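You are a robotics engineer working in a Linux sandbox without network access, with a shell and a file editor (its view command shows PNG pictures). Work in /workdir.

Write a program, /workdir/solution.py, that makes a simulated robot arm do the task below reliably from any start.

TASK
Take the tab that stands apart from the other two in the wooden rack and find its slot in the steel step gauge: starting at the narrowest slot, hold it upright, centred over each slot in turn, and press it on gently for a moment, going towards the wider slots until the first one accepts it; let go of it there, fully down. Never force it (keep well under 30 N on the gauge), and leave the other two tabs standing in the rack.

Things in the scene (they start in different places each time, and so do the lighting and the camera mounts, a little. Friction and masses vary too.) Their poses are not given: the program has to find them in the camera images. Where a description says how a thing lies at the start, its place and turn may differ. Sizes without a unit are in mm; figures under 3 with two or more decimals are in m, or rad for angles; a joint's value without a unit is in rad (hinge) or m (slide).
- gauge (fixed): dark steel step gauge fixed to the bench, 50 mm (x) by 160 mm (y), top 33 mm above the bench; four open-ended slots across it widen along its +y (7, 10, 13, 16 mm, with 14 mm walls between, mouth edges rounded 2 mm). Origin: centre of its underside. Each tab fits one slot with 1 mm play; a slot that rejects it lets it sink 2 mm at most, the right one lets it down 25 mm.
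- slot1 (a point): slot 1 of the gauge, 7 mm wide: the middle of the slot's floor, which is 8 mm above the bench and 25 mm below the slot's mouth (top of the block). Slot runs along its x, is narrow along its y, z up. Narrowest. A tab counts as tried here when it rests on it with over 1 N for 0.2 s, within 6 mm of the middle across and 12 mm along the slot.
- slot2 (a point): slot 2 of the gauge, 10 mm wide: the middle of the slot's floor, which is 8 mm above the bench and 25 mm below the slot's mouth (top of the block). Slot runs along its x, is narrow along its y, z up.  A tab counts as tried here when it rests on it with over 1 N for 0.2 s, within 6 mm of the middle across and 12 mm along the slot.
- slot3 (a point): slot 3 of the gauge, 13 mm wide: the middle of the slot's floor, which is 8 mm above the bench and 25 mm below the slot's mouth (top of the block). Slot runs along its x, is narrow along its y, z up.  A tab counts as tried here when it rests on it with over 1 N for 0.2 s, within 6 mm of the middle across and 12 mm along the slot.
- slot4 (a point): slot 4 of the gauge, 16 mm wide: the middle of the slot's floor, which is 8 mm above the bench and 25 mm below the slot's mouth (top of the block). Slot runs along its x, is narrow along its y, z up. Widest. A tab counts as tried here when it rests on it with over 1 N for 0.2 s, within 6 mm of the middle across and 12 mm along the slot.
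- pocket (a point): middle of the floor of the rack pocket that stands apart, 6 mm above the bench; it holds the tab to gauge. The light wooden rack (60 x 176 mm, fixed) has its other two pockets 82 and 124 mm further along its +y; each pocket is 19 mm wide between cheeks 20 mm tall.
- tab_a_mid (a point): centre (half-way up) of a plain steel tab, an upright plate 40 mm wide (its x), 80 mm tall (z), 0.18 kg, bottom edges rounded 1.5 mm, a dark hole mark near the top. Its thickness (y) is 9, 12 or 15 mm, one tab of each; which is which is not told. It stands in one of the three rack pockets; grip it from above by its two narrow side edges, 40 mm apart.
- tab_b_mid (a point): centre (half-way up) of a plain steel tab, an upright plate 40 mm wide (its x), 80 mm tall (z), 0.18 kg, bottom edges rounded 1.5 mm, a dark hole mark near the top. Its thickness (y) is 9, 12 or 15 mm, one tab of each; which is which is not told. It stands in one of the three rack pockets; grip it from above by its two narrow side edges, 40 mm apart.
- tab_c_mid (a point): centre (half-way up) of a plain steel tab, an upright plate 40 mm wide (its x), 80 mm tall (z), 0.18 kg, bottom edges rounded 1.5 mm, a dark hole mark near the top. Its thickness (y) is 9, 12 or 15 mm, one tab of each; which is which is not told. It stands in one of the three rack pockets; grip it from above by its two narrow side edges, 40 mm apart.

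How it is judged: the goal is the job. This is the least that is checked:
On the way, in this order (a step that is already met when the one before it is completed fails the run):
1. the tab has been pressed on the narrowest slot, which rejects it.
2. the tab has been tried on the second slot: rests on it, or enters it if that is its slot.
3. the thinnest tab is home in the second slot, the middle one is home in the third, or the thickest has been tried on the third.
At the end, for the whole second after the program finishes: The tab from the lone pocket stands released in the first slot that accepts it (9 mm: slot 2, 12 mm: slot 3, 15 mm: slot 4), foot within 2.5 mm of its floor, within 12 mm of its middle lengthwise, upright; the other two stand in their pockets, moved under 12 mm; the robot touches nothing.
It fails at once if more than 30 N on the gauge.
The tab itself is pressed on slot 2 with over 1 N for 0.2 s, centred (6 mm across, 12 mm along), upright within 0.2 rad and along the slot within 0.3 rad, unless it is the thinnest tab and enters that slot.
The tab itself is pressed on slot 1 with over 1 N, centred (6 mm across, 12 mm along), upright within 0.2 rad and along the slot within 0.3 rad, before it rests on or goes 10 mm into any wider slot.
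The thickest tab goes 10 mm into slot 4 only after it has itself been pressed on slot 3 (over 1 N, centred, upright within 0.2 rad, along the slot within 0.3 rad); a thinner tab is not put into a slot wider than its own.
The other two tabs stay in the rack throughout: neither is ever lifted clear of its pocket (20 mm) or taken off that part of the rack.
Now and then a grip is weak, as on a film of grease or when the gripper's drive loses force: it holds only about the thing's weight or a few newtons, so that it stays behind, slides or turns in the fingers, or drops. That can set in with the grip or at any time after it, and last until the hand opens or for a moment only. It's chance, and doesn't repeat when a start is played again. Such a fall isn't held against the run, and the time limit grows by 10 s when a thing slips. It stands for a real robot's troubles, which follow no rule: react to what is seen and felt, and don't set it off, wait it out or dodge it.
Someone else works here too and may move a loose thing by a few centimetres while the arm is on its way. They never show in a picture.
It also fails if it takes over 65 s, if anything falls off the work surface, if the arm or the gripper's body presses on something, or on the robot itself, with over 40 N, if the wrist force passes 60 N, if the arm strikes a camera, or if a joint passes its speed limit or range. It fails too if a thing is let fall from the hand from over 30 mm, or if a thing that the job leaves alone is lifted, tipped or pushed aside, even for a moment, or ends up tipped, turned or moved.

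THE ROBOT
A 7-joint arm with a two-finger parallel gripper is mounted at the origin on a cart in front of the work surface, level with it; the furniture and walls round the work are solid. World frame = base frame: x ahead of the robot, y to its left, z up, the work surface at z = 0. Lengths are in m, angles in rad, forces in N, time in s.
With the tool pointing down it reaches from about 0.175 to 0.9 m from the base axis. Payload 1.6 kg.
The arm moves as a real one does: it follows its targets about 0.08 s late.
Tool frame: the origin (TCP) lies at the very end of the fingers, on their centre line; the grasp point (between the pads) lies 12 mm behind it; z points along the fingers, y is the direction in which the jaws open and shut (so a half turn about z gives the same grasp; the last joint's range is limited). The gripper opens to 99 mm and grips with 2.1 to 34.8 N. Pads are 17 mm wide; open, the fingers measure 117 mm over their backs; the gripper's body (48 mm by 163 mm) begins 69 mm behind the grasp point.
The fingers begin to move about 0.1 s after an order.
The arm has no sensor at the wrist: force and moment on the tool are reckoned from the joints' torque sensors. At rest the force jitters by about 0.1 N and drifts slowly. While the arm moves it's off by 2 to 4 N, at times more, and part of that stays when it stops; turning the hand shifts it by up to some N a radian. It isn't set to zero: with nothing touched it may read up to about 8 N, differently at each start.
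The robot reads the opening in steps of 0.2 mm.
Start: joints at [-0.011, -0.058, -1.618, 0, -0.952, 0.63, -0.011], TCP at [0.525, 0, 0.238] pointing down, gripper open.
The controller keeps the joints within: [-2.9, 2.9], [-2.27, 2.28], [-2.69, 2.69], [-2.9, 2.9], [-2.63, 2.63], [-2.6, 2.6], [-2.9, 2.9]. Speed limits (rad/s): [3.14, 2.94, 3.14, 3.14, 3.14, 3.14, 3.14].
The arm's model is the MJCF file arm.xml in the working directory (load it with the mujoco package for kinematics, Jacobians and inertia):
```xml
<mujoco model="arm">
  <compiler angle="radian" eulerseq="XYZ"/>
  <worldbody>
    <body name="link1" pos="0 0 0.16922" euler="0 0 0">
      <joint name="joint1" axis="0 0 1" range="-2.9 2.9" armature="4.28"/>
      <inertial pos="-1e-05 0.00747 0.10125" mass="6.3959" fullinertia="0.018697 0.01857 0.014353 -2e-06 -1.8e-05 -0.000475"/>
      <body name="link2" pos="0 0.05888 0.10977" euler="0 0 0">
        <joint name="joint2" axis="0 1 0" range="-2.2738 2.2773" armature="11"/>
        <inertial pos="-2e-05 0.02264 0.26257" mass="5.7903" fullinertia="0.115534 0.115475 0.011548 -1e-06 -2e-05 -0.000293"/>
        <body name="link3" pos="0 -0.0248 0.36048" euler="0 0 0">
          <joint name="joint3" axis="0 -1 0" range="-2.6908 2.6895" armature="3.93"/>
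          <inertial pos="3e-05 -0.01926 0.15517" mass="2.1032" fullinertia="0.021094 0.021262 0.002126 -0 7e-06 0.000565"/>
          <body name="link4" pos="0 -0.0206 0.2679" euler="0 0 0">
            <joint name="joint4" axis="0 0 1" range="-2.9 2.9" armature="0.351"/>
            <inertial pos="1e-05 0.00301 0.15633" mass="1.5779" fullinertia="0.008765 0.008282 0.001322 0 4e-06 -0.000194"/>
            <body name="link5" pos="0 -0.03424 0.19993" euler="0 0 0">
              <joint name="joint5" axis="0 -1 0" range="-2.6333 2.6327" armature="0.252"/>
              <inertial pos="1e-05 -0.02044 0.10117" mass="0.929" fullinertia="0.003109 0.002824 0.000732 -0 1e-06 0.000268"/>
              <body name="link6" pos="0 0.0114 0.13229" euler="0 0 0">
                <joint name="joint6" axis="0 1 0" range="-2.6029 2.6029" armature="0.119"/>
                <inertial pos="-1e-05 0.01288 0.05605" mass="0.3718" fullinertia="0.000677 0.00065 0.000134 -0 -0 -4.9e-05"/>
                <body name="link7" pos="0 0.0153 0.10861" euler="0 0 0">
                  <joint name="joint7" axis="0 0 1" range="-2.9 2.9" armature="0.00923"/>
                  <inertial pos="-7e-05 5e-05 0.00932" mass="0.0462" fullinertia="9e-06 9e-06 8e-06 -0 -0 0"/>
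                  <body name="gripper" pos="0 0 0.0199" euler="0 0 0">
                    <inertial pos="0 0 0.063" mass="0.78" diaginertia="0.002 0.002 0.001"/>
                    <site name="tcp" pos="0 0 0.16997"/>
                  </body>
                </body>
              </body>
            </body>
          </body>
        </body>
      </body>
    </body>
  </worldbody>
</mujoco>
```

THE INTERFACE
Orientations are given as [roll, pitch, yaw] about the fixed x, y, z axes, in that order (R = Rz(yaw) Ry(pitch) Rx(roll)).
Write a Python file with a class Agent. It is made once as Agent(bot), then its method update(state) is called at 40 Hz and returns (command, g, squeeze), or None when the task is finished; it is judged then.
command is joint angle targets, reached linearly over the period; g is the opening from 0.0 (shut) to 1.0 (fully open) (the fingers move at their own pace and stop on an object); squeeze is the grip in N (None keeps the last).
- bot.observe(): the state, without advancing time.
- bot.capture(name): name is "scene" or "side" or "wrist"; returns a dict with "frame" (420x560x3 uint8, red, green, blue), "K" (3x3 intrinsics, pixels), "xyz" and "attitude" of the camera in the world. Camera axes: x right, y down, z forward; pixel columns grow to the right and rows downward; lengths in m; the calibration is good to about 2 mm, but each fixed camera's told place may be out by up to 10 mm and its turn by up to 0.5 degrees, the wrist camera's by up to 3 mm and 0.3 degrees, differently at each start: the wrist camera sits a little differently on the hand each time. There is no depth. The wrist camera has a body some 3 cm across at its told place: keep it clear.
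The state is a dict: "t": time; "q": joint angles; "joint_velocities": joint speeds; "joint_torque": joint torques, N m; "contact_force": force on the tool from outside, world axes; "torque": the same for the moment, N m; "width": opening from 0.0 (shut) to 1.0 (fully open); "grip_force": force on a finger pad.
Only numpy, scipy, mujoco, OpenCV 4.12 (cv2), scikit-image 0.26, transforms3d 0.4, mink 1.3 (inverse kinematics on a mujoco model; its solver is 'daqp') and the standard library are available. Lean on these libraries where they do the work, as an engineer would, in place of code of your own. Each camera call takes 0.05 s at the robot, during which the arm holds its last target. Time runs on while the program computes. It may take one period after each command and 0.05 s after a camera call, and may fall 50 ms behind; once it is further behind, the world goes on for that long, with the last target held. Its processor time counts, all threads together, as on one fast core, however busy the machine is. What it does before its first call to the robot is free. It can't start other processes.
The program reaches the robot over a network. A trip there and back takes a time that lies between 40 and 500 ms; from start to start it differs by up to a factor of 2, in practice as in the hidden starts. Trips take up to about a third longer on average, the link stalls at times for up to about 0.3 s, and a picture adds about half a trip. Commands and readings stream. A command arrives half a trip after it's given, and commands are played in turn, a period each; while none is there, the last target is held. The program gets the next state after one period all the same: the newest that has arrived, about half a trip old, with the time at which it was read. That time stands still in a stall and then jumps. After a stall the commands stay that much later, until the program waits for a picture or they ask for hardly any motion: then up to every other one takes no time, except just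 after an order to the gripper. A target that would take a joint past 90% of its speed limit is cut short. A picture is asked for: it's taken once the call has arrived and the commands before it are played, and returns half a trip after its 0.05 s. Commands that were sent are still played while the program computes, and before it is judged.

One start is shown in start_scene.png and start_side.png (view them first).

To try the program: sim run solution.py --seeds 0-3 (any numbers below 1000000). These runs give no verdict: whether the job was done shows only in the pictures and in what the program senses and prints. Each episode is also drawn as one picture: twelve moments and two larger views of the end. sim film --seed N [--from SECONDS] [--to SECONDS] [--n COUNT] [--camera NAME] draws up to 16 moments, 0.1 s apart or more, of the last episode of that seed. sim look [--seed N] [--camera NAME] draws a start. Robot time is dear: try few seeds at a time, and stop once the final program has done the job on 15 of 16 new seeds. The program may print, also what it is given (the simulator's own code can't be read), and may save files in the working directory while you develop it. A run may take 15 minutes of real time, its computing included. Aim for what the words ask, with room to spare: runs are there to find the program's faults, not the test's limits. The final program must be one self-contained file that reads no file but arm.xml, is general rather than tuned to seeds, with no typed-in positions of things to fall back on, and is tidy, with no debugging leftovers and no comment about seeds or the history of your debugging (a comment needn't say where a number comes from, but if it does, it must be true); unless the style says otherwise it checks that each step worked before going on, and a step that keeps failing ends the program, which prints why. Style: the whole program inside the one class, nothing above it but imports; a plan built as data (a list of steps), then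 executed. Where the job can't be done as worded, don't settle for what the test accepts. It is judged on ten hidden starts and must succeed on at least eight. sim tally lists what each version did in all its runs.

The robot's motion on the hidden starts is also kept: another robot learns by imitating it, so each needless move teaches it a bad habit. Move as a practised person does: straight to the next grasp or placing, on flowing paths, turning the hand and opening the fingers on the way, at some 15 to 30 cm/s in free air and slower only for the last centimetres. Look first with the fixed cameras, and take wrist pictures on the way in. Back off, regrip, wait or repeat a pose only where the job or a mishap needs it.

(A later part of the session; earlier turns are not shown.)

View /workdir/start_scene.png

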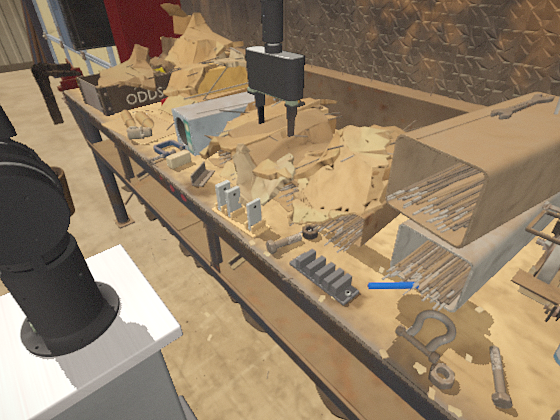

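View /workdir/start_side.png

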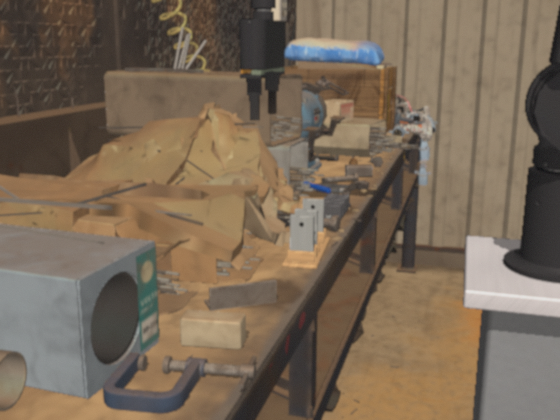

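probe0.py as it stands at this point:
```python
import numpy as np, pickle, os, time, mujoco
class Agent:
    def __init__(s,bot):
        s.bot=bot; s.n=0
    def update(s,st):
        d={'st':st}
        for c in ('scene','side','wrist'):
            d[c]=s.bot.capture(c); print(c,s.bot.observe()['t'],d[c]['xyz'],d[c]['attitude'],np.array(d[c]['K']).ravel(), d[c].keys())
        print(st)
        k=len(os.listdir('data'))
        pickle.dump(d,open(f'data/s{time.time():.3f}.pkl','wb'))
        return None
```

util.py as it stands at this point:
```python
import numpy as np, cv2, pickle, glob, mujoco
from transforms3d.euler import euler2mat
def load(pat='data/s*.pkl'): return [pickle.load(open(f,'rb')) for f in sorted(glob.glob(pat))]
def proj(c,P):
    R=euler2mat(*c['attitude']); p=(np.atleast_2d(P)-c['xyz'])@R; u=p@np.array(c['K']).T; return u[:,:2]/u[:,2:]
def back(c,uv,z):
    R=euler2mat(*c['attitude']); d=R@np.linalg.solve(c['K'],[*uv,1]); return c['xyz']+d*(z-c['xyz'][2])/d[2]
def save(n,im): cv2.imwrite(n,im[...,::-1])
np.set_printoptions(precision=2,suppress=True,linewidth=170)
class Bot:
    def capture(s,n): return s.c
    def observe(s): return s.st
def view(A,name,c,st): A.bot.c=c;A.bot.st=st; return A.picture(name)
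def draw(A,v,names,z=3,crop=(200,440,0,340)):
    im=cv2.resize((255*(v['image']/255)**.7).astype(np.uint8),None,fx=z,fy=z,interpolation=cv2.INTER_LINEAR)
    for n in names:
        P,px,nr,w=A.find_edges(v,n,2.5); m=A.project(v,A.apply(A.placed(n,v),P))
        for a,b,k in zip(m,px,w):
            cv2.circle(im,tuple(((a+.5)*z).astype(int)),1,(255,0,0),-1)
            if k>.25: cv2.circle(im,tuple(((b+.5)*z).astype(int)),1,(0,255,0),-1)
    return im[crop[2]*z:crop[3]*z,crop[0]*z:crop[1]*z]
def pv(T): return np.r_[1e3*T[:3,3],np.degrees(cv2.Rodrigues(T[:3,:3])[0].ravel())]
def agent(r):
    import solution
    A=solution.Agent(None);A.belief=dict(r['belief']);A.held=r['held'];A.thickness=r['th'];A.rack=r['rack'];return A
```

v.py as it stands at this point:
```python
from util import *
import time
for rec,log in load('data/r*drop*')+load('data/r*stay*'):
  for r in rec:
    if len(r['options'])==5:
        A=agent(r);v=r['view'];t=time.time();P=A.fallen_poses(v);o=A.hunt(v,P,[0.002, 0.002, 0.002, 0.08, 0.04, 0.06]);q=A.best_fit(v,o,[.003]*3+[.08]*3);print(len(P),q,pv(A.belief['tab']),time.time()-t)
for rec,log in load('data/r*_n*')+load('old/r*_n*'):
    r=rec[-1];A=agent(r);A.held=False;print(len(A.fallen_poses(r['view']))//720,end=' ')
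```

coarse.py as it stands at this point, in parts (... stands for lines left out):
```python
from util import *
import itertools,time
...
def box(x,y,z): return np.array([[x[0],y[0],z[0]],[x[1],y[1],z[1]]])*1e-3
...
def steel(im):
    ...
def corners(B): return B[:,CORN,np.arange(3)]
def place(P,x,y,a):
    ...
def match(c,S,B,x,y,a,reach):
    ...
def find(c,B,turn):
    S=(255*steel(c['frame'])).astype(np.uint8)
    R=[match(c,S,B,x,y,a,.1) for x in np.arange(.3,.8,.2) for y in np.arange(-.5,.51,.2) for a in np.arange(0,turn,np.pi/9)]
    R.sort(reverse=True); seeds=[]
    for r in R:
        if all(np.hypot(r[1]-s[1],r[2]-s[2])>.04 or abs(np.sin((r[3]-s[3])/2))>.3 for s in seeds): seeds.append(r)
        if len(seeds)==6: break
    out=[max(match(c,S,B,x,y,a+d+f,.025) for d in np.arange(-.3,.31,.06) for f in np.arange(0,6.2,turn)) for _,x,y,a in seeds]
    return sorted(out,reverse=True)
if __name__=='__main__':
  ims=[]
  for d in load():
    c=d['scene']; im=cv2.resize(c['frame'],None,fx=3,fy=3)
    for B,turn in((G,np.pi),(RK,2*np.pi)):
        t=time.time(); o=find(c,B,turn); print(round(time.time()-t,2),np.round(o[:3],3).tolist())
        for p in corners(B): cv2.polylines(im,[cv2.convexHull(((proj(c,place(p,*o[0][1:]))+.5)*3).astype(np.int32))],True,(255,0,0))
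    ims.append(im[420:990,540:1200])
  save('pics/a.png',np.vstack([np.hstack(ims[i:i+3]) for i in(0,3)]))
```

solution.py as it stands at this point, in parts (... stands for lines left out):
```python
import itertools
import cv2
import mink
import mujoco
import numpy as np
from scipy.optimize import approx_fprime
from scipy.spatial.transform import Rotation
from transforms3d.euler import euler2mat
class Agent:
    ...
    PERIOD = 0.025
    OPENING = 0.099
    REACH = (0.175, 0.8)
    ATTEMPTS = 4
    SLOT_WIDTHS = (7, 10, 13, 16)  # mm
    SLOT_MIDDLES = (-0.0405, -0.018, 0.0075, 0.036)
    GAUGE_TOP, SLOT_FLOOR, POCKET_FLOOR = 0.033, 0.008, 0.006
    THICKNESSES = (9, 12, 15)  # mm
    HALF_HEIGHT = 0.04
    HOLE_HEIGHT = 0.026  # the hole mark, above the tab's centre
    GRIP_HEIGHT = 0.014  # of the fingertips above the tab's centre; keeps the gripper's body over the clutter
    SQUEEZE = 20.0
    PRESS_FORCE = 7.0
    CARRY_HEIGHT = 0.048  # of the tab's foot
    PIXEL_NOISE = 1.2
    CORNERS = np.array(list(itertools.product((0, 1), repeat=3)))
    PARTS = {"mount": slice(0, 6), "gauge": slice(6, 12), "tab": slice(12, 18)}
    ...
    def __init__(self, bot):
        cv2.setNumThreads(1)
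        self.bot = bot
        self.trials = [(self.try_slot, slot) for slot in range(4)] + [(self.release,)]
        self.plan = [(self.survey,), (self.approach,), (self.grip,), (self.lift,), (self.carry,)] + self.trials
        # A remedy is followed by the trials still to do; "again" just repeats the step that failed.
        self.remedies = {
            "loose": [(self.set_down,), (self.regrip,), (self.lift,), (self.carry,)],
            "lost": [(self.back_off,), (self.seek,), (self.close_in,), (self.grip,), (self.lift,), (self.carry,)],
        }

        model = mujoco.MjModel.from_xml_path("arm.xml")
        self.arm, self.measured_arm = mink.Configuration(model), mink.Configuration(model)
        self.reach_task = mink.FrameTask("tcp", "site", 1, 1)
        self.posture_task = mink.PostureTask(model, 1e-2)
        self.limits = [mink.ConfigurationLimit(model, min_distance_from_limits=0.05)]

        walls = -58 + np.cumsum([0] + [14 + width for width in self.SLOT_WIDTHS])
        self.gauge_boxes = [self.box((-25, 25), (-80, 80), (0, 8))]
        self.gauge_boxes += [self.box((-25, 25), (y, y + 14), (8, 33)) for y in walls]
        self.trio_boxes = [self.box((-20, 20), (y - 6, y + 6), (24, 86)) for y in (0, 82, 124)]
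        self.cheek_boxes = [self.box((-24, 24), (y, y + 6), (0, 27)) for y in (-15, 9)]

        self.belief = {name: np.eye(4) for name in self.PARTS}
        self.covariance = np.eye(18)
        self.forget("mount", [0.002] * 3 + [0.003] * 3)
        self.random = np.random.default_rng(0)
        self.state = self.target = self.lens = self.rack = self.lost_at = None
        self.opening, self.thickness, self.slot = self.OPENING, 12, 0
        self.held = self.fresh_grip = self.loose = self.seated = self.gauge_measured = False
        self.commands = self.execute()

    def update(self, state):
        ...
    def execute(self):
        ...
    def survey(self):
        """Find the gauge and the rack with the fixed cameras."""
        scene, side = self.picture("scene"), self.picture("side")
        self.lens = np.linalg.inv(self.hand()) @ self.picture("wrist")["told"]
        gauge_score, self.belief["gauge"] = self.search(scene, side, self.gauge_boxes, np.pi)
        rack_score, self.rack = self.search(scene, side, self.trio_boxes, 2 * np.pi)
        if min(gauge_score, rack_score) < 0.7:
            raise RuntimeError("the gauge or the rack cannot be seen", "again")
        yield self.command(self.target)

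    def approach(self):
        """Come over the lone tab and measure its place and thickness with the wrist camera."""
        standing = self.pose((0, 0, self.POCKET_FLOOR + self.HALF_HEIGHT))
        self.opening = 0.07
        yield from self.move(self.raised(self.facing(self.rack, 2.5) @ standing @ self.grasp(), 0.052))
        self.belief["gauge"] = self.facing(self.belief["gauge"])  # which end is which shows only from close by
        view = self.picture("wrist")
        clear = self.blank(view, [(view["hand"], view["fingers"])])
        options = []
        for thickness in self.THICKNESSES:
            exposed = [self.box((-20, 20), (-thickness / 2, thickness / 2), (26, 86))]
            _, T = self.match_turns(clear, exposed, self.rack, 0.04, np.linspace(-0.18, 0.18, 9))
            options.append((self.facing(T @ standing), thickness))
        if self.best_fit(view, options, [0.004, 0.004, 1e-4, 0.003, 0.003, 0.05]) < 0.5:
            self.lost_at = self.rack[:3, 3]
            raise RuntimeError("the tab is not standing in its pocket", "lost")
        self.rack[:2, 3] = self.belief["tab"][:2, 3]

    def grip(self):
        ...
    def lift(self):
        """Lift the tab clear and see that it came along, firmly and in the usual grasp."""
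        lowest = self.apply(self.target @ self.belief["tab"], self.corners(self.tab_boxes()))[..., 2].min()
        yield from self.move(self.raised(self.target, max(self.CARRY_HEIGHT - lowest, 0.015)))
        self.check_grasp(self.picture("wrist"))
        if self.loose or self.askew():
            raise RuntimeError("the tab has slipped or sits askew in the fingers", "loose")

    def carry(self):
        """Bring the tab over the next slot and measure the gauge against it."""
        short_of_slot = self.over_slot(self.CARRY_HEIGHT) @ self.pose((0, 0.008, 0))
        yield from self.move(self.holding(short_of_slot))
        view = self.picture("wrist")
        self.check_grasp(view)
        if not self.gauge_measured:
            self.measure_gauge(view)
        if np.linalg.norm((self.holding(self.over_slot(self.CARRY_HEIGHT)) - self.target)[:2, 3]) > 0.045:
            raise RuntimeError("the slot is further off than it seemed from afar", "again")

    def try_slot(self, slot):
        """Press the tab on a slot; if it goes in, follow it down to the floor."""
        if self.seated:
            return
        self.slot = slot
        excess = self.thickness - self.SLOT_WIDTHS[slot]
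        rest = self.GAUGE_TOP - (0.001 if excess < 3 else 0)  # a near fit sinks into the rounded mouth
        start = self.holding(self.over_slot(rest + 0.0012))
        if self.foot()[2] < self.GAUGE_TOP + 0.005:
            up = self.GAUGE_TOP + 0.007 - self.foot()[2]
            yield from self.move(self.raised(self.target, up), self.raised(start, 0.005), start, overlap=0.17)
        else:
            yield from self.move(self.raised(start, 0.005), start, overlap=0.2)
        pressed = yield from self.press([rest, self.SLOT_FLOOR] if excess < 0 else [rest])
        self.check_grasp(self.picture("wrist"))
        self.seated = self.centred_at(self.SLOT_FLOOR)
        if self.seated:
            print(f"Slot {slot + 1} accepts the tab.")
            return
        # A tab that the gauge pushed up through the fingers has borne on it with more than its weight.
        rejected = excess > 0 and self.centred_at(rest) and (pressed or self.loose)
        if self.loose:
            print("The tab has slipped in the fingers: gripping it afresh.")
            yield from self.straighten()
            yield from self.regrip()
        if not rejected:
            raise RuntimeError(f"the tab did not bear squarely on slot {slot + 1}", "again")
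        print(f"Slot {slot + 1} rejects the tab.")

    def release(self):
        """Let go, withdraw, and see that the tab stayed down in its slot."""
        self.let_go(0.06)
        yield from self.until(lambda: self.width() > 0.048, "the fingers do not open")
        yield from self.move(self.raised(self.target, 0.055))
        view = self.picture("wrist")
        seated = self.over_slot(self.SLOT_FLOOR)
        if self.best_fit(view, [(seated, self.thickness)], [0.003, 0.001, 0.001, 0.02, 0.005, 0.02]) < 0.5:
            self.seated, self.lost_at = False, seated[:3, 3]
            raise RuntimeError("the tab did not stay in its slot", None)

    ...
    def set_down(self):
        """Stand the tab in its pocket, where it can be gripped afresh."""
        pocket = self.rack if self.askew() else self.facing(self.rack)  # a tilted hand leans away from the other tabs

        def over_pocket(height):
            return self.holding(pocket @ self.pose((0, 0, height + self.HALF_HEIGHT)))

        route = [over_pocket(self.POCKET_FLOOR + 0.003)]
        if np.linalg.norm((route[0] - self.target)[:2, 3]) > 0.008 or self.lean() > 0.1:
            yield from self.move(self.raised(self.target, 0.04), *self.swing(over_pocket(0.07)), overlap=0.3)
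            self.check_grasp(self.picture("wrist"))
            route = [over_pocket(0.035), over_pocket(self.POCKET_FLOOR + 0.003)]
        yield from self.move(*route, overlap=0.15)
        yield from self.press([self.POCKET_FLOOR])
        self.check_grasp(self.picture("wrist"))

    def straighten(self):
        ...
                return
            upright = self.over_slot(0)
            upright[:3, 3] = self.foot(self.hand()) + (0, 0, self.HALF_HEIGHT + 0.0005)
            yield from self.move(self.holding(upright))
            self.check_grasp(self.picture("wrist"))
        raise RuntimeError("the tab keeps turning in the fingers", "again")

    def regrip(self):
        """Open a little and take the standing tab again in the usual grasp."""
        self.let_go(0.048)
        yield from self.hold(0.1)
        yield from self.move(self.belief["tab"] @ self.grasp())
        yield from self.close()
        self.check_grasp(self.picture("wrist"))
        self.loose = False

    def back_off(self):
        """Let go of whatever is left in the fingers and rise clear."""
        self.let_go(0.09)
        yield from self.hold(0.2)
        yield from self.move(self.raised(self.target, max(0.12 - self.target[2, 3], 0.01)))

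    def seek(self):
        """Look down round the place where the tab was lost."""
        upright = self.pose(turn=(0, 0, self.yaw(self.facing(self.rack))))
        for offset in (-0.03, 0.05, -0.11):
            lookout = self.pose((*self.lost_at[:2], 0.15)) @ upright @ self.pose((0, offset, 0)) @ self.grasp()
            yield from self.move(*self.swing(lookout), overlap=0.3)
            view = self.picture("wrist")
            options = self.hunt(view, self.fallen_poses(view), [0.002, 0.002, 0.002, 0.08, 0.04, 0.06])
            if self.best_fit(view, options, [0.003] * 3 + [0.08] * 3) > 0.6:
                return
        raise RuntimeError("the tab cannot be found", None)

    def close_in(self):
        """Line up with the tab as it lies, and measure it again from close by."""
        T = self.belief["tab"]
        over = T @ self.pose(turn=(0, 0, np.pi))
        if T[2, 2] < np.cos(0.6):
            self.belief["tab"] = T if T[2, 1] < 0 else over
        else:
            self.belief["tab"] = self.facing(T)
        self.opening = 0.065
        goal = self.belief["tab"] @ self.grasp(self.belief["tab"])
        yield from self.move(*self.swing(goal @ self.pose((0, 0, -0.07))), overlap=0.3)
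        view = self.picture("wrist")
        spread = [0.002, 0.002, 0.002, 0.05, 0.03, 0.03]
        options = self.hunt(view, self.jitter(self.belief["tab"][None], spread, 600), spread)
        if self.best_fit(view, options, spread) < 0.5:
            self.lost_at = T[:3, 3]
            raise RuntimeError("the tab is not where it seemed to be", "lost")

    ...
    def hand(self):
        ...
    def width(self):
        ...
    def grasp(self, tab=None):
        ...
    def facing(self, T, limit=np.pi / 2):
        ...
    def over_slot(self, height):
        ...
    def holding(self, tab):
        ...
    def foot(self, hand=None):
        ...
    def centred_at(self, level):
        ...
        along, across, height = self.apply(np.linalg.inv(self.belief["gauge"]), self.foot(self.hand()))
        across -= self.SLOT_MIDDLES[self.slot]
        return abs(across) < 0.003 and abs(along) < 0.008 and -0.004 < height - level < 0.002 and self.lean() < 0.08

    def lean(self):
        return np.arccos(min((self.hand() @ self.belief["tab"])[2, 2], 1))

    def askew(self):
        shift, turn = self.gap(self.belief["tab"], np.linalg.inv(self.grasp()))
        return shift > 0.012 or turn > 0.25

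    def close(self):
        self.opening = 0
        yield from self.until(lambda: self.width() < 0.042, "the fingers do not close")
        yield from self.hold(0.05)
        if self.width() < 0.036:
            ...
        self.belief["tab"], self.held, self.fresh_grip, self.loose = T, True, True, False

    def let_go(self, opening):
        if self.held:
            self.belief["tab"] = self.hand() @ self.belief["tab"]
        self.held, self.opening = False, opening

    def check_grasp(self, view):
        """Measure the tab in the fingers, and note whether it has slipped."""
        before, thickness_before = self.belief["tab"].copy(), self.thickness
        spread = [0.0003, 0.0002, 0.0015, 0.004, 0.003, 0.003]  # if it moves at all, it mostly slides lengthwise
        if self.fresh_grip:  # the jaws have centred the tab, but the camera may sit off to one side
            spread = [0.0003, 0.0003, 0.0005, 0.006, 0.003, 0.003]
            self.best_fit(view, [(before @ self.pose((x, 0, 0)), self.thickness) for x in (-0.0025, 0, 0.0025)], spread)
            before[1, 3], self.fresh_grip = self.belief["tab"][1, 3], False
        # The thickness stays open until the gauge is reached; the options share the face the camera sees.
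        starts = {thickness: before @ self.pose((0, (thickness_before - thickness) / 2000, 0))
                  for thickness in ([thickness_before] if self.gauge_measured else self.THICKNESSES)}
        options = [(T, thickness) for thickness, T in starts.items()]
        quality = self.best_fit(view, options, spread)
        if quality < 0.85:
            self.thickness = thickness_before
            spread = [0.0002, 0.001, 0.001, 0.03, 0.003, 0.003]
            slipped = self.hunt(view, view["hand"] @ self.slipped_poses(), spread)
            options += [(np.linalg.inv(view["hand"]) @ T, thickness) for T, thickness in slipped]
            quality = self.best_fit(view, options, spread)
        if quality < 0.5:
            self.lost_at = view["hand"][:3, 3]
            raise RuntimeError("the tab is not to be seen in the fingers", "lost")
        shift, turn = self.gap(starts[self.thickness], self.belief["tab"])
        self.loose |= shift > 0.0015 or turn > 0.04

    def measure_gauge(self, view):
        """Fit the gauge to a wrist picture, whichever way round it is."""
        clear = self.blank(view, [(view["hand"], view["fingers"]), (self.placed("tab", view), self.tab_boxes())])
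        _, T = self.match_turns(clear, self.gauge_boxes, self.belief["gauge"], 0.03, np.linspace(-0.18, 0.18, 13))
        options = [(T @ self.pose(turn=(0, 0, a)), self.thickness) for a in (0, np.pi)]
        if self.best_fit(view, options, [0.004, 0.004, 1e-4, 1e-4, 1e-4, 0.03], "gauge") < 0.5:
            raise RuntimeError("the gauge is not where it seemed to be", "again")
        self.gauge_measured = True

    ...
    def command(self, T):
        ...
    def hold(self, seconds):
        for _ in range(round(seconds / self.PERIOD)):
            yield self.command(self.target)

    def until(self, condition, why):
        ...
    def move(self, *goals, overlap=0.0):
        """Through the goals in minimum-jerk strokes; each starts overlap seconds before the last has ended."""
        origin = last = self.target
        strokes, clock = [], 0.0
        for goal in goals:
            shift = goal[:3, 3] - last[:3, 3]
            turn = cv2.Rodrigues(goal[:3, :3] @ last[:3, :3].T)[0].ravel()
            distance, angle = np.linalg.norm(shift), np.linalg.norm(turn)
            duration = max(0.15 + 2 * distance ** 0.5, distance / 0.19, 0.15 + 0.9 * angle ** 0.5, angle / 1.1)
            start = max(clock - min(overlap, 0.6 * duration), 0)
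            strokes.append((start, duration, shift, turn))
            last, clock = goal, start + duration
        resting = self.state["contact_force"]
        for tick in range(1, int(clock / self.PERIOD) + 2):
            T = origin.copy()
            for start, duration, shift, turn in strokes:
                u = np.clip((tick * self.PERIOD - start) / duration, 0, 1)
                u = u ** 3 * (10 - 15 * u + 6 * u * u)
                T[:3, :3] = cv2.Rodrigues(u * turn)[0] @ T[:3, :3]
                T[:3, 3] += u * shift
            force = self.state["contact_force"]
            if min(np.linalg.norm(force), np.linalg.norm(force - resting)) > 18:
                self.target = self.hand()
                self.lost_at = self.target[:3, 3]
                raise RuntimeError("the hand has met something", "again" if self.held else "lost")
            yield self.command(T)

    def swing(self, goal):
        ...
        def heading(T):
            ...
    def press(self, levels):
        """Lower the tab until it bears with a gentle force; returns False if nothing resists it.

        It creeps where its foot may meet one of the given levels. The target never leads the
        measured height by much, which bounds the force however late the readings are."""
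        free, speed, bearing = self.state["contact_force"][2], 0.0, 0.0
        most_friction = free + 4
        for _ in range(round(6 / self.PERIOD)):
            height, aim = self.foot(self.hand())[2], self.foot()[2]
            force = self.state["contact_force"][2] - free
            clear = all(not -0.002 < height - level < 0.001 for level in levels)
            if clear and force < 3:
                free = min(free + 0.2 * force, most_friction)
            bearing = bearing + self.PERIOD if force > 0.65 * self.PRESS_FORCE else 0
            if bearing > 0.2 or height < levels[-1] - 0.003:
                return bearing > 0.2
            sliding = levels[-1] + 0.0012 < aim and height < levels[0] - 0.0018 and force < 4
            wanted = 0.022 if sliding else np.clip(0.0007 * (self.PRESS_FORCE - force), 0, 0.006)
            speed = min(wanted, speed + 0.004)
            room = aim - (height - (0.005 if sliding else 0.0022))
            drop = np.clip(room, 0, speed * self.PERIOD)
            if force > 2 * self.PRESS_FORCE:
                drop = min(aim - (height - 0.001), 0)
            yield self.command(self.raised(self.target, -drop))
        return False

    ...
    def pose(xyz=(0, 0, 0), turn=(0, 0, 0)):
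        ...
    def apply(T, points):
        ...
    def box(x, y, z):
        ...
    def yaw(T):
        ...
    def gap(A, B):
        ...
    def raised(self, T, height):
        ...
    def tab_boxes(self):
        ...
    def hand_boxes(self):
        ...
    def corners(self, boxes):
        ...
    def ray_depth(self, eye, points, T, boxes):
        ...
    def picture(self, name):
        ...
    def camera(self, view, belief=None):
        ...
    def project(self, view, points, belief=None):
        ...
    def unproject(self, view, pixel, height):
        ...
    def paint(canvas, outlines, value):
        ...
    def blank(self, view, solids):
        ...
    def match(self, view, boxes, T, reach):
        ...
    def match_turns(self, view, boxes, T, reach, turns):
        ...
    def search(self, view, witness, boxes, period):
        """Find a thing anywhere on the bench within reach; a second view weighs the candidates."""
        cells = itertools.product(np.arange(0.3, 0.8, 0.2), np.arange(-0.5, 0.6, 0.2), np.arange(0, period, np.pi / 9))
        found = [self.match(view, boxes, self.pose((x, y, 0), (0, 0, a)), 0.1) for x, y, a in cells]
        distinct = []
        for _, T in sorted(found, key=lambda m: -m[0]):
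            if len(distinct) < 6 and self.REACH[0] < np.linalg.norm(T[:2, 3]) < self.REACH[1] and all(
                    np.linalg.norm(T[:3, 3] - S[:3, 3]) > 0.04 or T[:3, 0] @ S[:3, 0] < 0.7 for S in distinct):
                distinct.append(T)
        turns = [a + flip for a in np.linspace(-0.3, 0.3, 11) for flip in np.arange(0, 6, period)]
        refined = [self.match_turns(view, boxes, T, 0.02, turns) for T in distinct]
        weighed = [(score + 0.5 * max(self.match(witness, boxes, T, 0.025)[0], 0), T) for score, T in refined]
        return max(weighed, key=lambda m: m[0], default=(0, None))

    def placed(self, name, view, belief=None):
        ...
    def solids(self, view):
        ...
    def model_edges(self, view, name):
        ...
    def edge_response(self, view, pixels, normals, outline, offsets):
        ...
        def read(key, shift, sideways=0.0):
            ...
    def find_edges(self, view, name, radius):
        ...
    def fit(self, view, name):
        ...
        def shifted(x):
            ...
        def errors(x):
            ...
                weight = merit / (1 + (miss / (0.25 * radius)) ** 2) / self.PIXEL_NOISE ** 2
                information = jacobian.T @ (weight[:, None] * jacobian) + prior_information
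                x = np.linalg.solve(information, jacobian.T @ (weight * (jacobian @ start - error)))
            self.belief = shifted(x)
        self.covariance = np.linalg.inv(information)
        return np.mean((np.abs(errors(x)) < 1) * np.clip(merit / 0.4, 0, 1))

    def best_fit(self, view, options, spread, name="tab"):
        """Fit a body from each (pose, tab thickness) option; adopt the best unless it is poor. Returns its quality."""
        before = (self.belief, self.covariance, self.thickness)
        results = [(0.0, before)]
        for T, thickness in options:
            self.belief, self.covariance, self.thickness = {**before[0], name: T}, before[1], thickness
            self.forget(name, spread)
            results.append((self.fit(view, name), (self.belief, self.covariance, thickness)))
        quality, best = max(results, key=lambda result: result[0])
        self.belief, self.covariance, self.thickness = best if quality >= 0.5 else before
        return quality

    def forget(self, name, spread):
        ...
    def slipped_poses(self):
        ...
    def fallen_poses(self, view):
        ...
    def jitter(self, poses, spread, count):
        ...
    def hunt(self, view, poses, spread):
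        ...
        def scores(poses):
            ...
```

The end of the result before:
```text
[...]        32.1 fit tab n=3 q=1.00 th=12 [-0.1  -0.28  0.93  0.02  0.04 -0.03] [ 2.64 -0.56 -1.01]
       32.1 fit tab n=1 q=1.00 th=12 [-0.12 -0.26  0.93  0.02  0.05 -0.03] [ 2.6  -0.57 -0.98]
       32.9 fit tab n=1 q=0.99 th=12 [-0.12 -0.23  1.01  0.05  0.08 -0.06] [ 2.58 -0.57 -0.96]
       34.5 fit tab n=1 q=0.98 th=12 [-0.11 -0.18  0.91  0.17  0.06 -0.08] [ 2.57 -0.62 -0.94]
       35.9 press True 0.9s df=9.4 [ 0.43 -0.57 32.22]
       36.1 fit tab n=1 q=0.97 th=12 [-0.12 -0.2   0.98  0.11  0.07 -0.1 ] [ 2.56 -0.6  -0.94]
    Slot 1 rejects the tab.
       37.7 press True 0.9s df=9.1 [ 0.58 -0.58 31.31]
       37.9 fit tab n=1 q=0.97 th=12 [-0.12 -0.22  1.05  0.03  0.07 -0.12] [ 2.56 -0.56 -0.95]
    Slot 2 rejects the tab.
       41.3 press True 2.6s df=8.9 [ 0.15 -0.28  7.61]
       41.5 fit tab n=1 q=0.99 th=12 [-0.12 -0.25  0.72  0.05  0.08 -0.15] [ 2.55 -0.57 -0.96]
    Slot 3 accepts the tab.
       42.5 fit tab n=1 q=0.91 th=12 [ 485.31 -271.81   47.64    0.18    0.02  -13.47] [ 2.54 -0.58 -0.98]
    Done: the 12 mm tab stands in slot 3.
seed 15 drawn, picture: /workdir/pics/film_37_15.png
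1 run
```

```bash
cd /workdir; sim film --seed 15 --from 8.7 --to 9.8 --n 12 --camera wrist
```

```text
picture: /workdir/pics/part_3_15.png
```

View /workdir/pics/part_3_15.png

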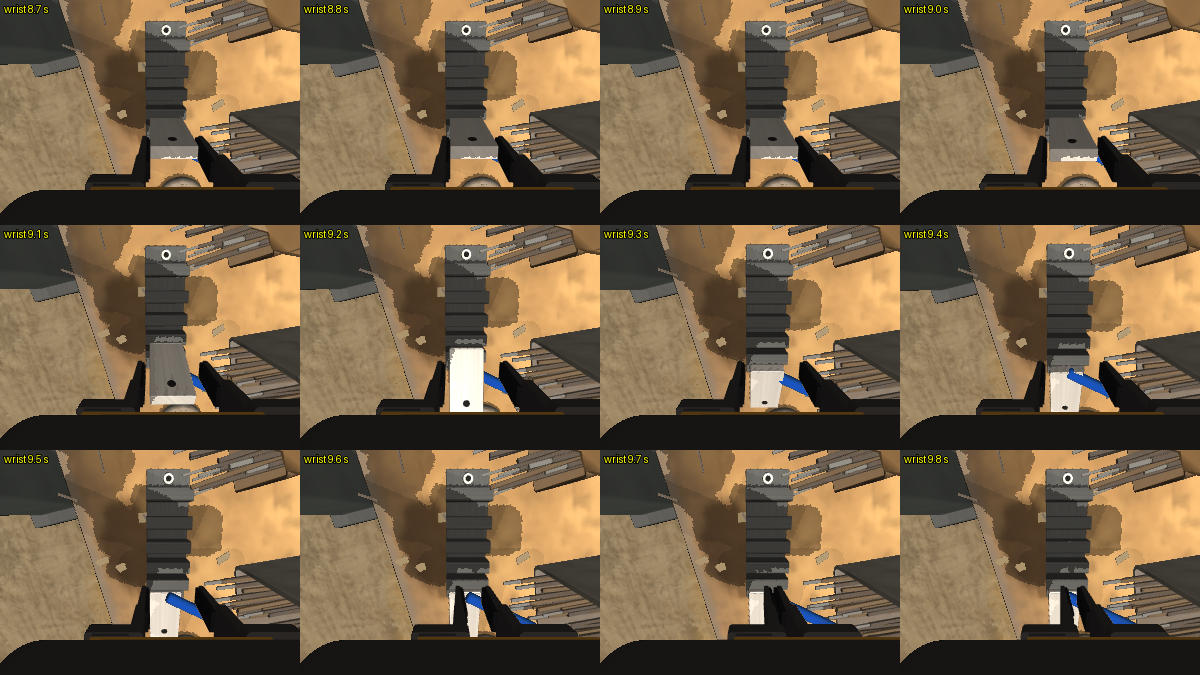

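```bash
cd /workdir; python - <<'E'
s=open('solution.py').read()
def rep(a,b):
    global s
    assert s.count(a)==1,a
    s=s.replace(a,b)
rep('''        self.remedies = {
            "loose": [(self.set_down,), (self.regrip,), (self.lift,), (self.carry,)],
            "lost": [(self.back_off,), (self.seek,), (self.close_in,), (self.grip,), (self.lift,), (self.carry,)],
        }
''','''        onward = [(self.lift,), (self.carry,)]
        self.remedies = {
            "bumped": onward,
            "loose": [(self.set_down,), (self.regrip,)] + onward,
            "askew": [(self.set_down,), (self.back_off,), (self.approach,), (self.grip,)] + onward,
            "lost": [(self.back_off,), (self.seek,), (self.close_in,), (self.grip,)] + onward,
        }
''')
rep('''        self.belief["gauge"] = self.facing(self.belief["gauge"])  # which end is which shows only from close by
''','')
rep('''        yield self.command(self.target)

    def approach''','''        # Which end of the gauge is which shows only from close by; until then, take it to run like the rack.
        if self.belief["gauge"][:3, 1] @ self.rack[:3, 1] < 0:
            self.belief["gauge"] = self.belief["gauge"] @ self.pose(turn=(0, 0, np.pi))
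        yield self.command(self.target)

    def approach''')
rep('''        for thickness in self.THICKNESSES:
            exposed''','''        for thickness in self.possible_thicknesses():
            exposed''')
rep('''0.003, 0.003, 0.05]) < 0.5:''','''0.003, 0.003, 0.05], 0.35):''')
rep('''if self.best_fit(view, options, [0.004, 0.004, 1e-4, 0.003''','''if not self.best_fit(view, options, [0.004, 0.004, 1e-4, 0.003''')
rep('''        if self.loose or self.askew():
            raise RuntimeError("the tab has slipped or sits askew in the fingers", "loose")
''','''        if self.off_grasp(0.03, 0.25):
            raise RuntimeError("the tab sits askew in the fingers", "askew")
        if self.loose:
            raise RuntimeError("the tab has slipped in the fingers", "loose")
''')
rep('''        if not self.gauge_measured:
            self.measure_gauge(view)
''','''        if not self.gauge_measured:
            self.measure_gauge(view)
        if self.off_grasp(0.016, 0.4):
            raise RuntimeError("the tab has slipped too far to be pressed on the gauge", "askew")
''')
rep('''        self.slot = slot
''','''        self.slot, self.loose = slot, False
''')
rep('''        pressed = yield from self.press([rest, self.SLOT_FLOOR] if excess < 0 else [rest])
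''','''        pressed = yield from self.press([rest, self.SLOT_FLOOR] if excess < 0 else [rest])
''')
rep('''            print("The tab has slipped in the fingers: gripping it afresh.")
''','''            print("The grip is weak: taking the tab afresh.")
''')
rep('''        if self.best_fit(view, [(seated, self.thickness)], [0.003, 0.001, 0.001, 0.02, 0.005, 0.02]) < 0.5:
            self.seated, self.lost_at = False, seated[:3, 3]
            raise RuntimeError("the tab did not stay in its slot", None)
''','''        seen = self.best_fit(view, [(seated, self.thickness)], [0.003, 0.001, 0.001, 0.02, 0.005, 0.02], 0.4)
        if not seen or self.belief["tab"][2, 3] > seated[2, 3] + 0.0025:
            raise RuntimeError("the tab did not stay down in its slot", None)
''')
rep("self.rack if self.askew() else","self.rack if self.off_grasp(0.03, 0.25) else")
a=s.index("    def regrip");b=s.index("    def back_off")
s=s[:a]+'''    def regrip(self):
        """Open the fingers for an instant and take the standing tab again."""
        yield from self.move(self.raised(self.hand(), 0.0003))  # any load left on the tab would flick it over
        shifted = self.off_grasp(0.007, 0.1)
        self.let_go(0.048)
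        yield from self.hold(0.1)
        if shifted:
            yield from self.move(self.belief["tab"] @ self.grasp())
        self.opening = 0
        yield from self.until(lambda: self.width() > 0.042, "the fingers do not open")
        yield from self.close()
        self.check_grasp(self.picture("wrist"))
        self.loose = False

'''+s[b:]
rep('''[0.003] * 3 + [0.08] * 3) > 0.6:''','''[0.003] * 3 + [0.08] * 3, 0.65):''')
rep('''        if self.best_fit(view, options, spread) < 0.5:
            self.lost_at = T''','''        if not self.best_fit(view, options, spread, 0.5):
            self.lost_at = T''')
rep('''    def askew(self):
        shift, turn = self.gap(self.belief["tab"], np.linalg.inv(self.grasp()))
        return shift > 0.012 or turn > 0.25
''','''    def off_grasp(self, most_shift, most_turn):
        """Whether the held tab is further than this from where the usual grasp has it."""
        shift, turn = self.gap(self.belief["tab"], np.linalg.inv(self.grasp()))
        return shift > most_shift or turn > most_turn

    def possible_thicknesses(self):
        """The thickness is measured anew in every picture until the gauge is reached."""
        return [self.thickness] if self.gauge_measured else self.THICKNESSES
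''')
a=s.index("    def check_grasp");b=s.index("    def measure_gauge")
s=s[:a]+'''    def check_grasp(self, view):
        """Measure the tab in the fingers, and note whether the grip has given way."""
        before, thickness_before = self.belief["tab"].copy(), self.thickness
        spread = [0.0003, 0.0002, 0.0015, 0.004, 0.003, 0.003]  # if it moves at all, it mostly slides lengthwise
        if self.fresh_grip:  # the jaws have centred the tab, but the camera may sit off to one side
            spread = [0.0003, 0.0003, 0.0005, 0.006, 0.003, 0.003]
            options = [(before @ self.pose((x, 0, 0)), self.thickness) for x in (-0.0025, 0, 0.0025)]
            self.best_fit(view, options, spread, 0.6)
            before[1, 3], self.fresh_grip = self.belief["tab"][1, 3], False
        # Whatever its thickness, the face that the camera sees stays where it was.
        starts = {thickness: before @ self.pose((0, (thickness_before - thickness) / 2000, 0))
                  for thickness in self.possible_thicknesses()}
        options = [(T, thickness) for thickness, T in starts.items()]
        if not self.best_fit(view, options, spread, 0.85):
            spread = [0.0002, 0.001, 0.001, 0.03, 0.003, 0.003]
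            slipped = self.hunt(view, view["hand"] @ self.slipped_poses(), spread)
            options += [(np.linalg.inv(view["hand"]) @ T, thickness) for T, thickness in slipped]
            if not self.best_fit(view, options, spread, 0.55):
                self.lost_at = view["hand"][:3, 3]
                raise RuntimeError("the tab is not to be seen in the fingers", "lost")
        shift, turn = self.gap(starts[self.thickness], self.belief["tab"])
        self.loose |= shift > 0.002 or turn > 0.04 or self.state["grip_force"] < self.SQUEEZE / 2

'''+s[b:]
rep('''        if self.best_fit(view, options, [0.004, 0.004, 1e-4, 1e-4, 1e-4, 0.03], "gauge") < 0.5:''','''        if not self.best_fit(view, options, [0.004, 0.004, 1e-4, 1e-4, 1e-4, 0.03], 0.45, "gauge"):''')
rep('''"again" if self.held else "lost")
            yield''','''"bumped" if self.held else "lost")
            yield''')
rep('''            if bearing > 0.2 or height < levels[-1] - 0.003:
                return bearing > 0.2
''','''            if bearing > 0.2:
                return True
            if height < levels[-1] - 0.0035:  # the tab cannot be that low: it has slid up between the pads
                self.belief["tab"] = self.belief["tab"] @ self.pose((0, 0, levels[-1] - 0.0005 - height))
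                self.loose = True
                return False
''')
rep('''    def best_fit(self, view, options, spread, name="tab"):
        """Fit a body from each (pose, tab thickness) option; adopt the best unless it is poor. Returns its quality."""''','''    def best_fit(self, view, options, spread, least, name="tab"):
        """Fit a body from each (pose, tab thickness) option; adopt the best if its quality reaches least."""''')
rep('''best if quality >= 0.5 else before
        return quality
''','''best if quality >= least else before
        return quality >= least
''')
open('solution.py','w').write(s)
w=open('wrap.txt').read()
w=w.replace("def best_fit(s,view,options,spread,name='tab'):","def fit(s,v,n):\n        q=super().fit(v,n);s.qs.append(round(float(q),2));return q\n    def best_fit(s,view,options,spread,least,name='tab'):\n        s.qs=[]").replace("spread,name)\n","spread,least,name)\n").replace("n={len(options)} q={q:.2f}","{s.qs} {q}")
w=w.replace("view=view,","view={**view,'image':view['image'].astype(np.float16),'steel':view['steel'].astype(np.float16)} if len(s.rec)<14 else None,")
open('wrap.txt','w').write(w)
E
cat >> util.py <<'E'
def f32(v): return {**v,'image':v['image'].astype(np.float32),'steel':v['steel'].astype(np.float32)}
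E
mv data/r* data/p* data/q* old/ ; sed -i "s/; print(c,s.bot.*//; /print(st)/d" probe0.py; sim run probe0.py --seeds 100-123 | tail -1
cat > v.py <<'E'
from util import *
import solution
class A(solution.Agent):
    pass
ims=[]
src=open('solution.py').read().replace("        return max(weighed","        self.dbg=sorted([(round(w[0],2),round(r[0],2),*np.round(w[1][:2,3],3).tolist(),round(float(self.yaw(w[1])),2)) for w,r in zip(weighed,refined)])[::-1]\n        return max(weighed")
ns={};exec(src,ns)
for d in load('data/s*'):
    A=ns['Agent'](Bot()); s=view(A,'scene',d['scene'],d['st']); si=view(A,'side',d['side'],d['st']);im=cv2.resize(d['scene']['frame'],None,fx=1.6,fy=1.6)
    for B,p in((A.gauge_boxes,np.pi),(A.trio_boxes,2*np.pi)):
        T=A.search(s,si,B,p)[1];b=A.dbg[0];o=[x for x in A.dbg if np.hypot(x[2]-b[2],x[3]-b[3])>.04];print(b,o[:1],end=' | ')
        for c in A.corners(B): cv2.polylines(im,[cv2.convexHull(((A.project(s,A.apply(T,c))+.5)*1.6).astype(np.int32))],True,(255,0,0))
    print();ims.append(im[230:520,310:630])
save('pics/a.png',np.vstack([np.hstack(ims[i:i+6]) for i in range(0,30,6)]))
E
python v.py
```

View /workdir/pics/a.png

```text
24 run
(1.19, 0.81, 0.451, -0.278, 0.23) [(0.8, 0.59, 0.482, 0.089, -3.08)] | (1.26, 0.82, 0.453, -0.02, 0.06) [(1.01, 0.63, 0.451, 0.103, 3.14)] | 
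(1.15, 0.76, 0.432, -0.217, 0.06) [(0.8, 0.71, 0.478, 0.26, -0.41)] | (1.25, 0.79, 0.451, 0.085, 0.06) [(1.02, 0.62, 0.447, 0.208, 3.14)] | 
(1.15, 0.84, 0.447, -0.236, -0.24) [(0.93, 0.73, 0.478, 0.146, -0.35)] | (1.32, 0.9, 0.427, 0.035, -0.35) [(1.2, 0.85, 0.469, 0.151, 2.79)] | 
(1.1, 0.85, 0.512, -0.273, -0.24) [(0.8, 0.69, 0.48, 0.167, -0.35)] | (1.27, 0.87, 0.458, -0.011, 0.12) [(0.86, 0.61, 0.462, 0.193, 2.97)] | 
(1.09, 0.78, 0.459, -0.206, -0.24) [(0.9, 0.72, 0.501, 0.248, 3.08)] | (1.28, 0.85, 0.454, 0.106, -0.12) [(1.09, 0.74, 0.472, 0.227, 2.96)] | 
(1.1, 0.8, 0.456, -0.269, -0.17) [(0.8, 0.62, 0.479, 0.066, 3.14)] | (1.19, 0.86, 0.442, -0.043, -0.06) [(1.01, 0.68, 0.448, 0.078, 3.08)] | 
(1.19, 0.87, 0.52, -0.196, -0.12) [(0.8, 0.65, 0.47, 0.149, 3.08)] | (1.3, 0.85, 0.432, 0.03, -0.06) [(1.08, 0.7, 0.443, 0.155, 3.02)] | 
(1.24, 0.9, 0.491, -0.257, -0.24) [(0.79, 0.69, 0.487, 0.112, 2.73)] | (1.18, 0.86, 0.463, -0.048, 0.12) [(0.85, 0.64, 0.474, 0.158, 2.96)] | 
(1.0, 0.75, 0.477, -0.297, 0.12) [(0.88, 0.68, 0.46, 0.282, 3.02)] | (1.24, 0.81, 0.425, 0.088, -0.06) [(1.09, 0.69, 0.432, 0.213, 3.08)] | 
(1.12, 0.77, 0.424, -0.312, 0.0) [(0.8, 0.62, 0.477, 0.133, -3.08)] | (1.25, 0.81, 0.444, 0.016, 0.0) [(1.02, 0.63, 0.45, 0.142, 3.08)] | 
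(1.1, 0.89, 0.512, -0.258, -0.23) [(0.88, 0.68, 0.467, 0.122, -0.18)] | (1.27, 0.86, 0.423, 0.015, -0.24) [(1.13, 0.76, 0.453, 0.14, 2.91)] | 
(1.11, 0.8, 0.497, -0.219, -0.05) [(0.82, 0.7, 0.467, 0.217, -0.3)] | (1.22, 0.8, 0.459, 0.052, 0.23) [(0.87, 0.63, 0.392, 0.247, -2.73)] | 
(1.19, 0.81, 0.429, -0.31, -0.05) [(0.89, 0.73, 0.477, 0.139, -0.29)] | (1.35, 0.92, 0.435, 0.042, -0.29) [(1.23, 0.85, 0.47, 0.162, 2.85)] | 
(1.17, 0.86, 0.438, -0.321, 0.0) [(0.83, 0.69, 0.49, 0.001, -0.29)] | (1.22, 0.9, 0.444, -0.087, -0.35) [(1.1, 0.8, 0.486, 0.033, 2.79)] | 
(1.13, 0.78, 0.418, -0.32, -0.06) [(0.86, 0.6, 0.481, 0.03, 3.14)] | (1.26, 0.88, 0.451, -0.071, 0.06) [(0.93, 0.64, 0.467, 0.132, 2.96)] | 
(1.17, 0.77, 0.435, -0.305, 0.0) [(0.94, 0.72, 0.494, 0.253, 2.73)] | (1.27, 0.83, 0.454, 0.071, 0.0) [(1.07, 0.66, 0.458, 0.195, 3.14)] | 
(1.03, 0.74, 0.45, -0.279, -0.11) [(0.86, 0.67, 0.481, 0.041, 3.08)] | (1.26, 0.91, 0.441, -0.069, -0.12) [(1.08, 0.75, 0.456, 0.052, 3.02)] | 
(1.22, 0.85, 0.445, -0.26, 0.06) [(0.83, 0.66, 0.484, 0.186, -0.3)] | (1.25, 0.83, 0.462, 0.017, 0.12) [(1.03, 0.64, 0.452, 0.139, -3.08)] | 
(1.15, 0.86, 0.466, -0.27, -0.24) [(0.88, 0.69, 0.484, 0.219, -0.41)] | (1.3, 0.88, 0.453, 0.036, 0.06) [(1.09, 0.7, 0.448, 0.16, 3.14)] | 
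(1.13, 0.78, 0.423, -0.222, 0.06) [(0.8, 0.72, 0.485, 0.23, -0.06)] | (1.32, 0.87, 0.432, 0.087, -0.18) [(1.14, 0.76, 0.456, 0.212, 2.91)] | 
(1.15, 0.82, 0.477, -0.187, 0.12) [(0.87, 0.68, 0.48, 0.149, -0.12)] | (1.32, 0.89, 0.435, 0.032, -0.18) [(1.17, 0.76, 0.457, 0.153, 2.96)] | 
(1.16, 0.8, 0.468, -0.315, 0.12) [(0.69, 0.59, 0.542, 0.101, 3.14)] | (1.15, 0.83, 0.485, -0.045, -0.12) [(0.98, 0.68, 0.502, 0.078, 2.97)] | 
(1.07, 0.77, 0.446, -0.281, 0.23) [(0.89, 0.64, 0.466, 0.154, -0.47)] | (1.2, 0.82, 0.431, -0.022, 0.0) [(0.97, 0.62, 0.436, 0.105, 3.08)] | 
(0.99, 0.73, 0.475, -0.351, -0.06) [(0.75, 0.64, 0.476, 0.106, -0.35)] | (1.2, 0.88, 0.463, -0.057, 0.23) [(0.93, 0.63, 0.423, 0.145, -2.96)] | 
(1.11, 0.89, 0.503, -0.247, -0.18) [(0.94, 0.73, 0.501, 0.202, 3.08)] | (1.3, 0.87, 0.449, 0.063, -0.18) [(1.11, 0.75, 0.476, 0.188, 2.91)] | 
(1.04, 0.79, 0.493, -0.271, -0.17) [(0.85, 0.73, 0.457, 0.237, -0.3)] | (1.24, 0.8, 0.448, 0.07, 0.23) [(0.98, 0.64, 0.394, 0.265, -2.85)] | 
(1.21, 0.83, 0.42, -0.302, 0.06) [(0.81, 0.69, 0.466, 0.213, 2.84)] | (1.28, 0.83, 0.46, 0.048, 0.29) [(1.02, 0.63, 0.409, 0.248, -2.91)] | 
(1.13, 0.8, 0.476, -0.281, 0.06) [(0.81, 0.66, 0.489, 0.186, -0.35)] | (1.27, 0.83, 0.465, 0.016, 0.12) [(0.99, 0.61, 0.456, 0.14, -3.08)] | 
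(0.99, 0.75, 0.489, -0.317, -0.17) [(0.76, 0.69, 0.476, 0.081, 2.79)] | (1.21, 0.88, 0.421, -0.026, -0.35) [(1.15, 0.81, 0.463, 0.09, 2.79)] | 
(1.26, 0.91, 0.493, -0.223, -0.17) [(0.86, 0.68, 0.471, 0.194, -0.3)] | (1.24, 0.86, 0.458, 0.025, 0.23) [(0.94, 0.63, 0.41, 0.225, -2.85)] |
```

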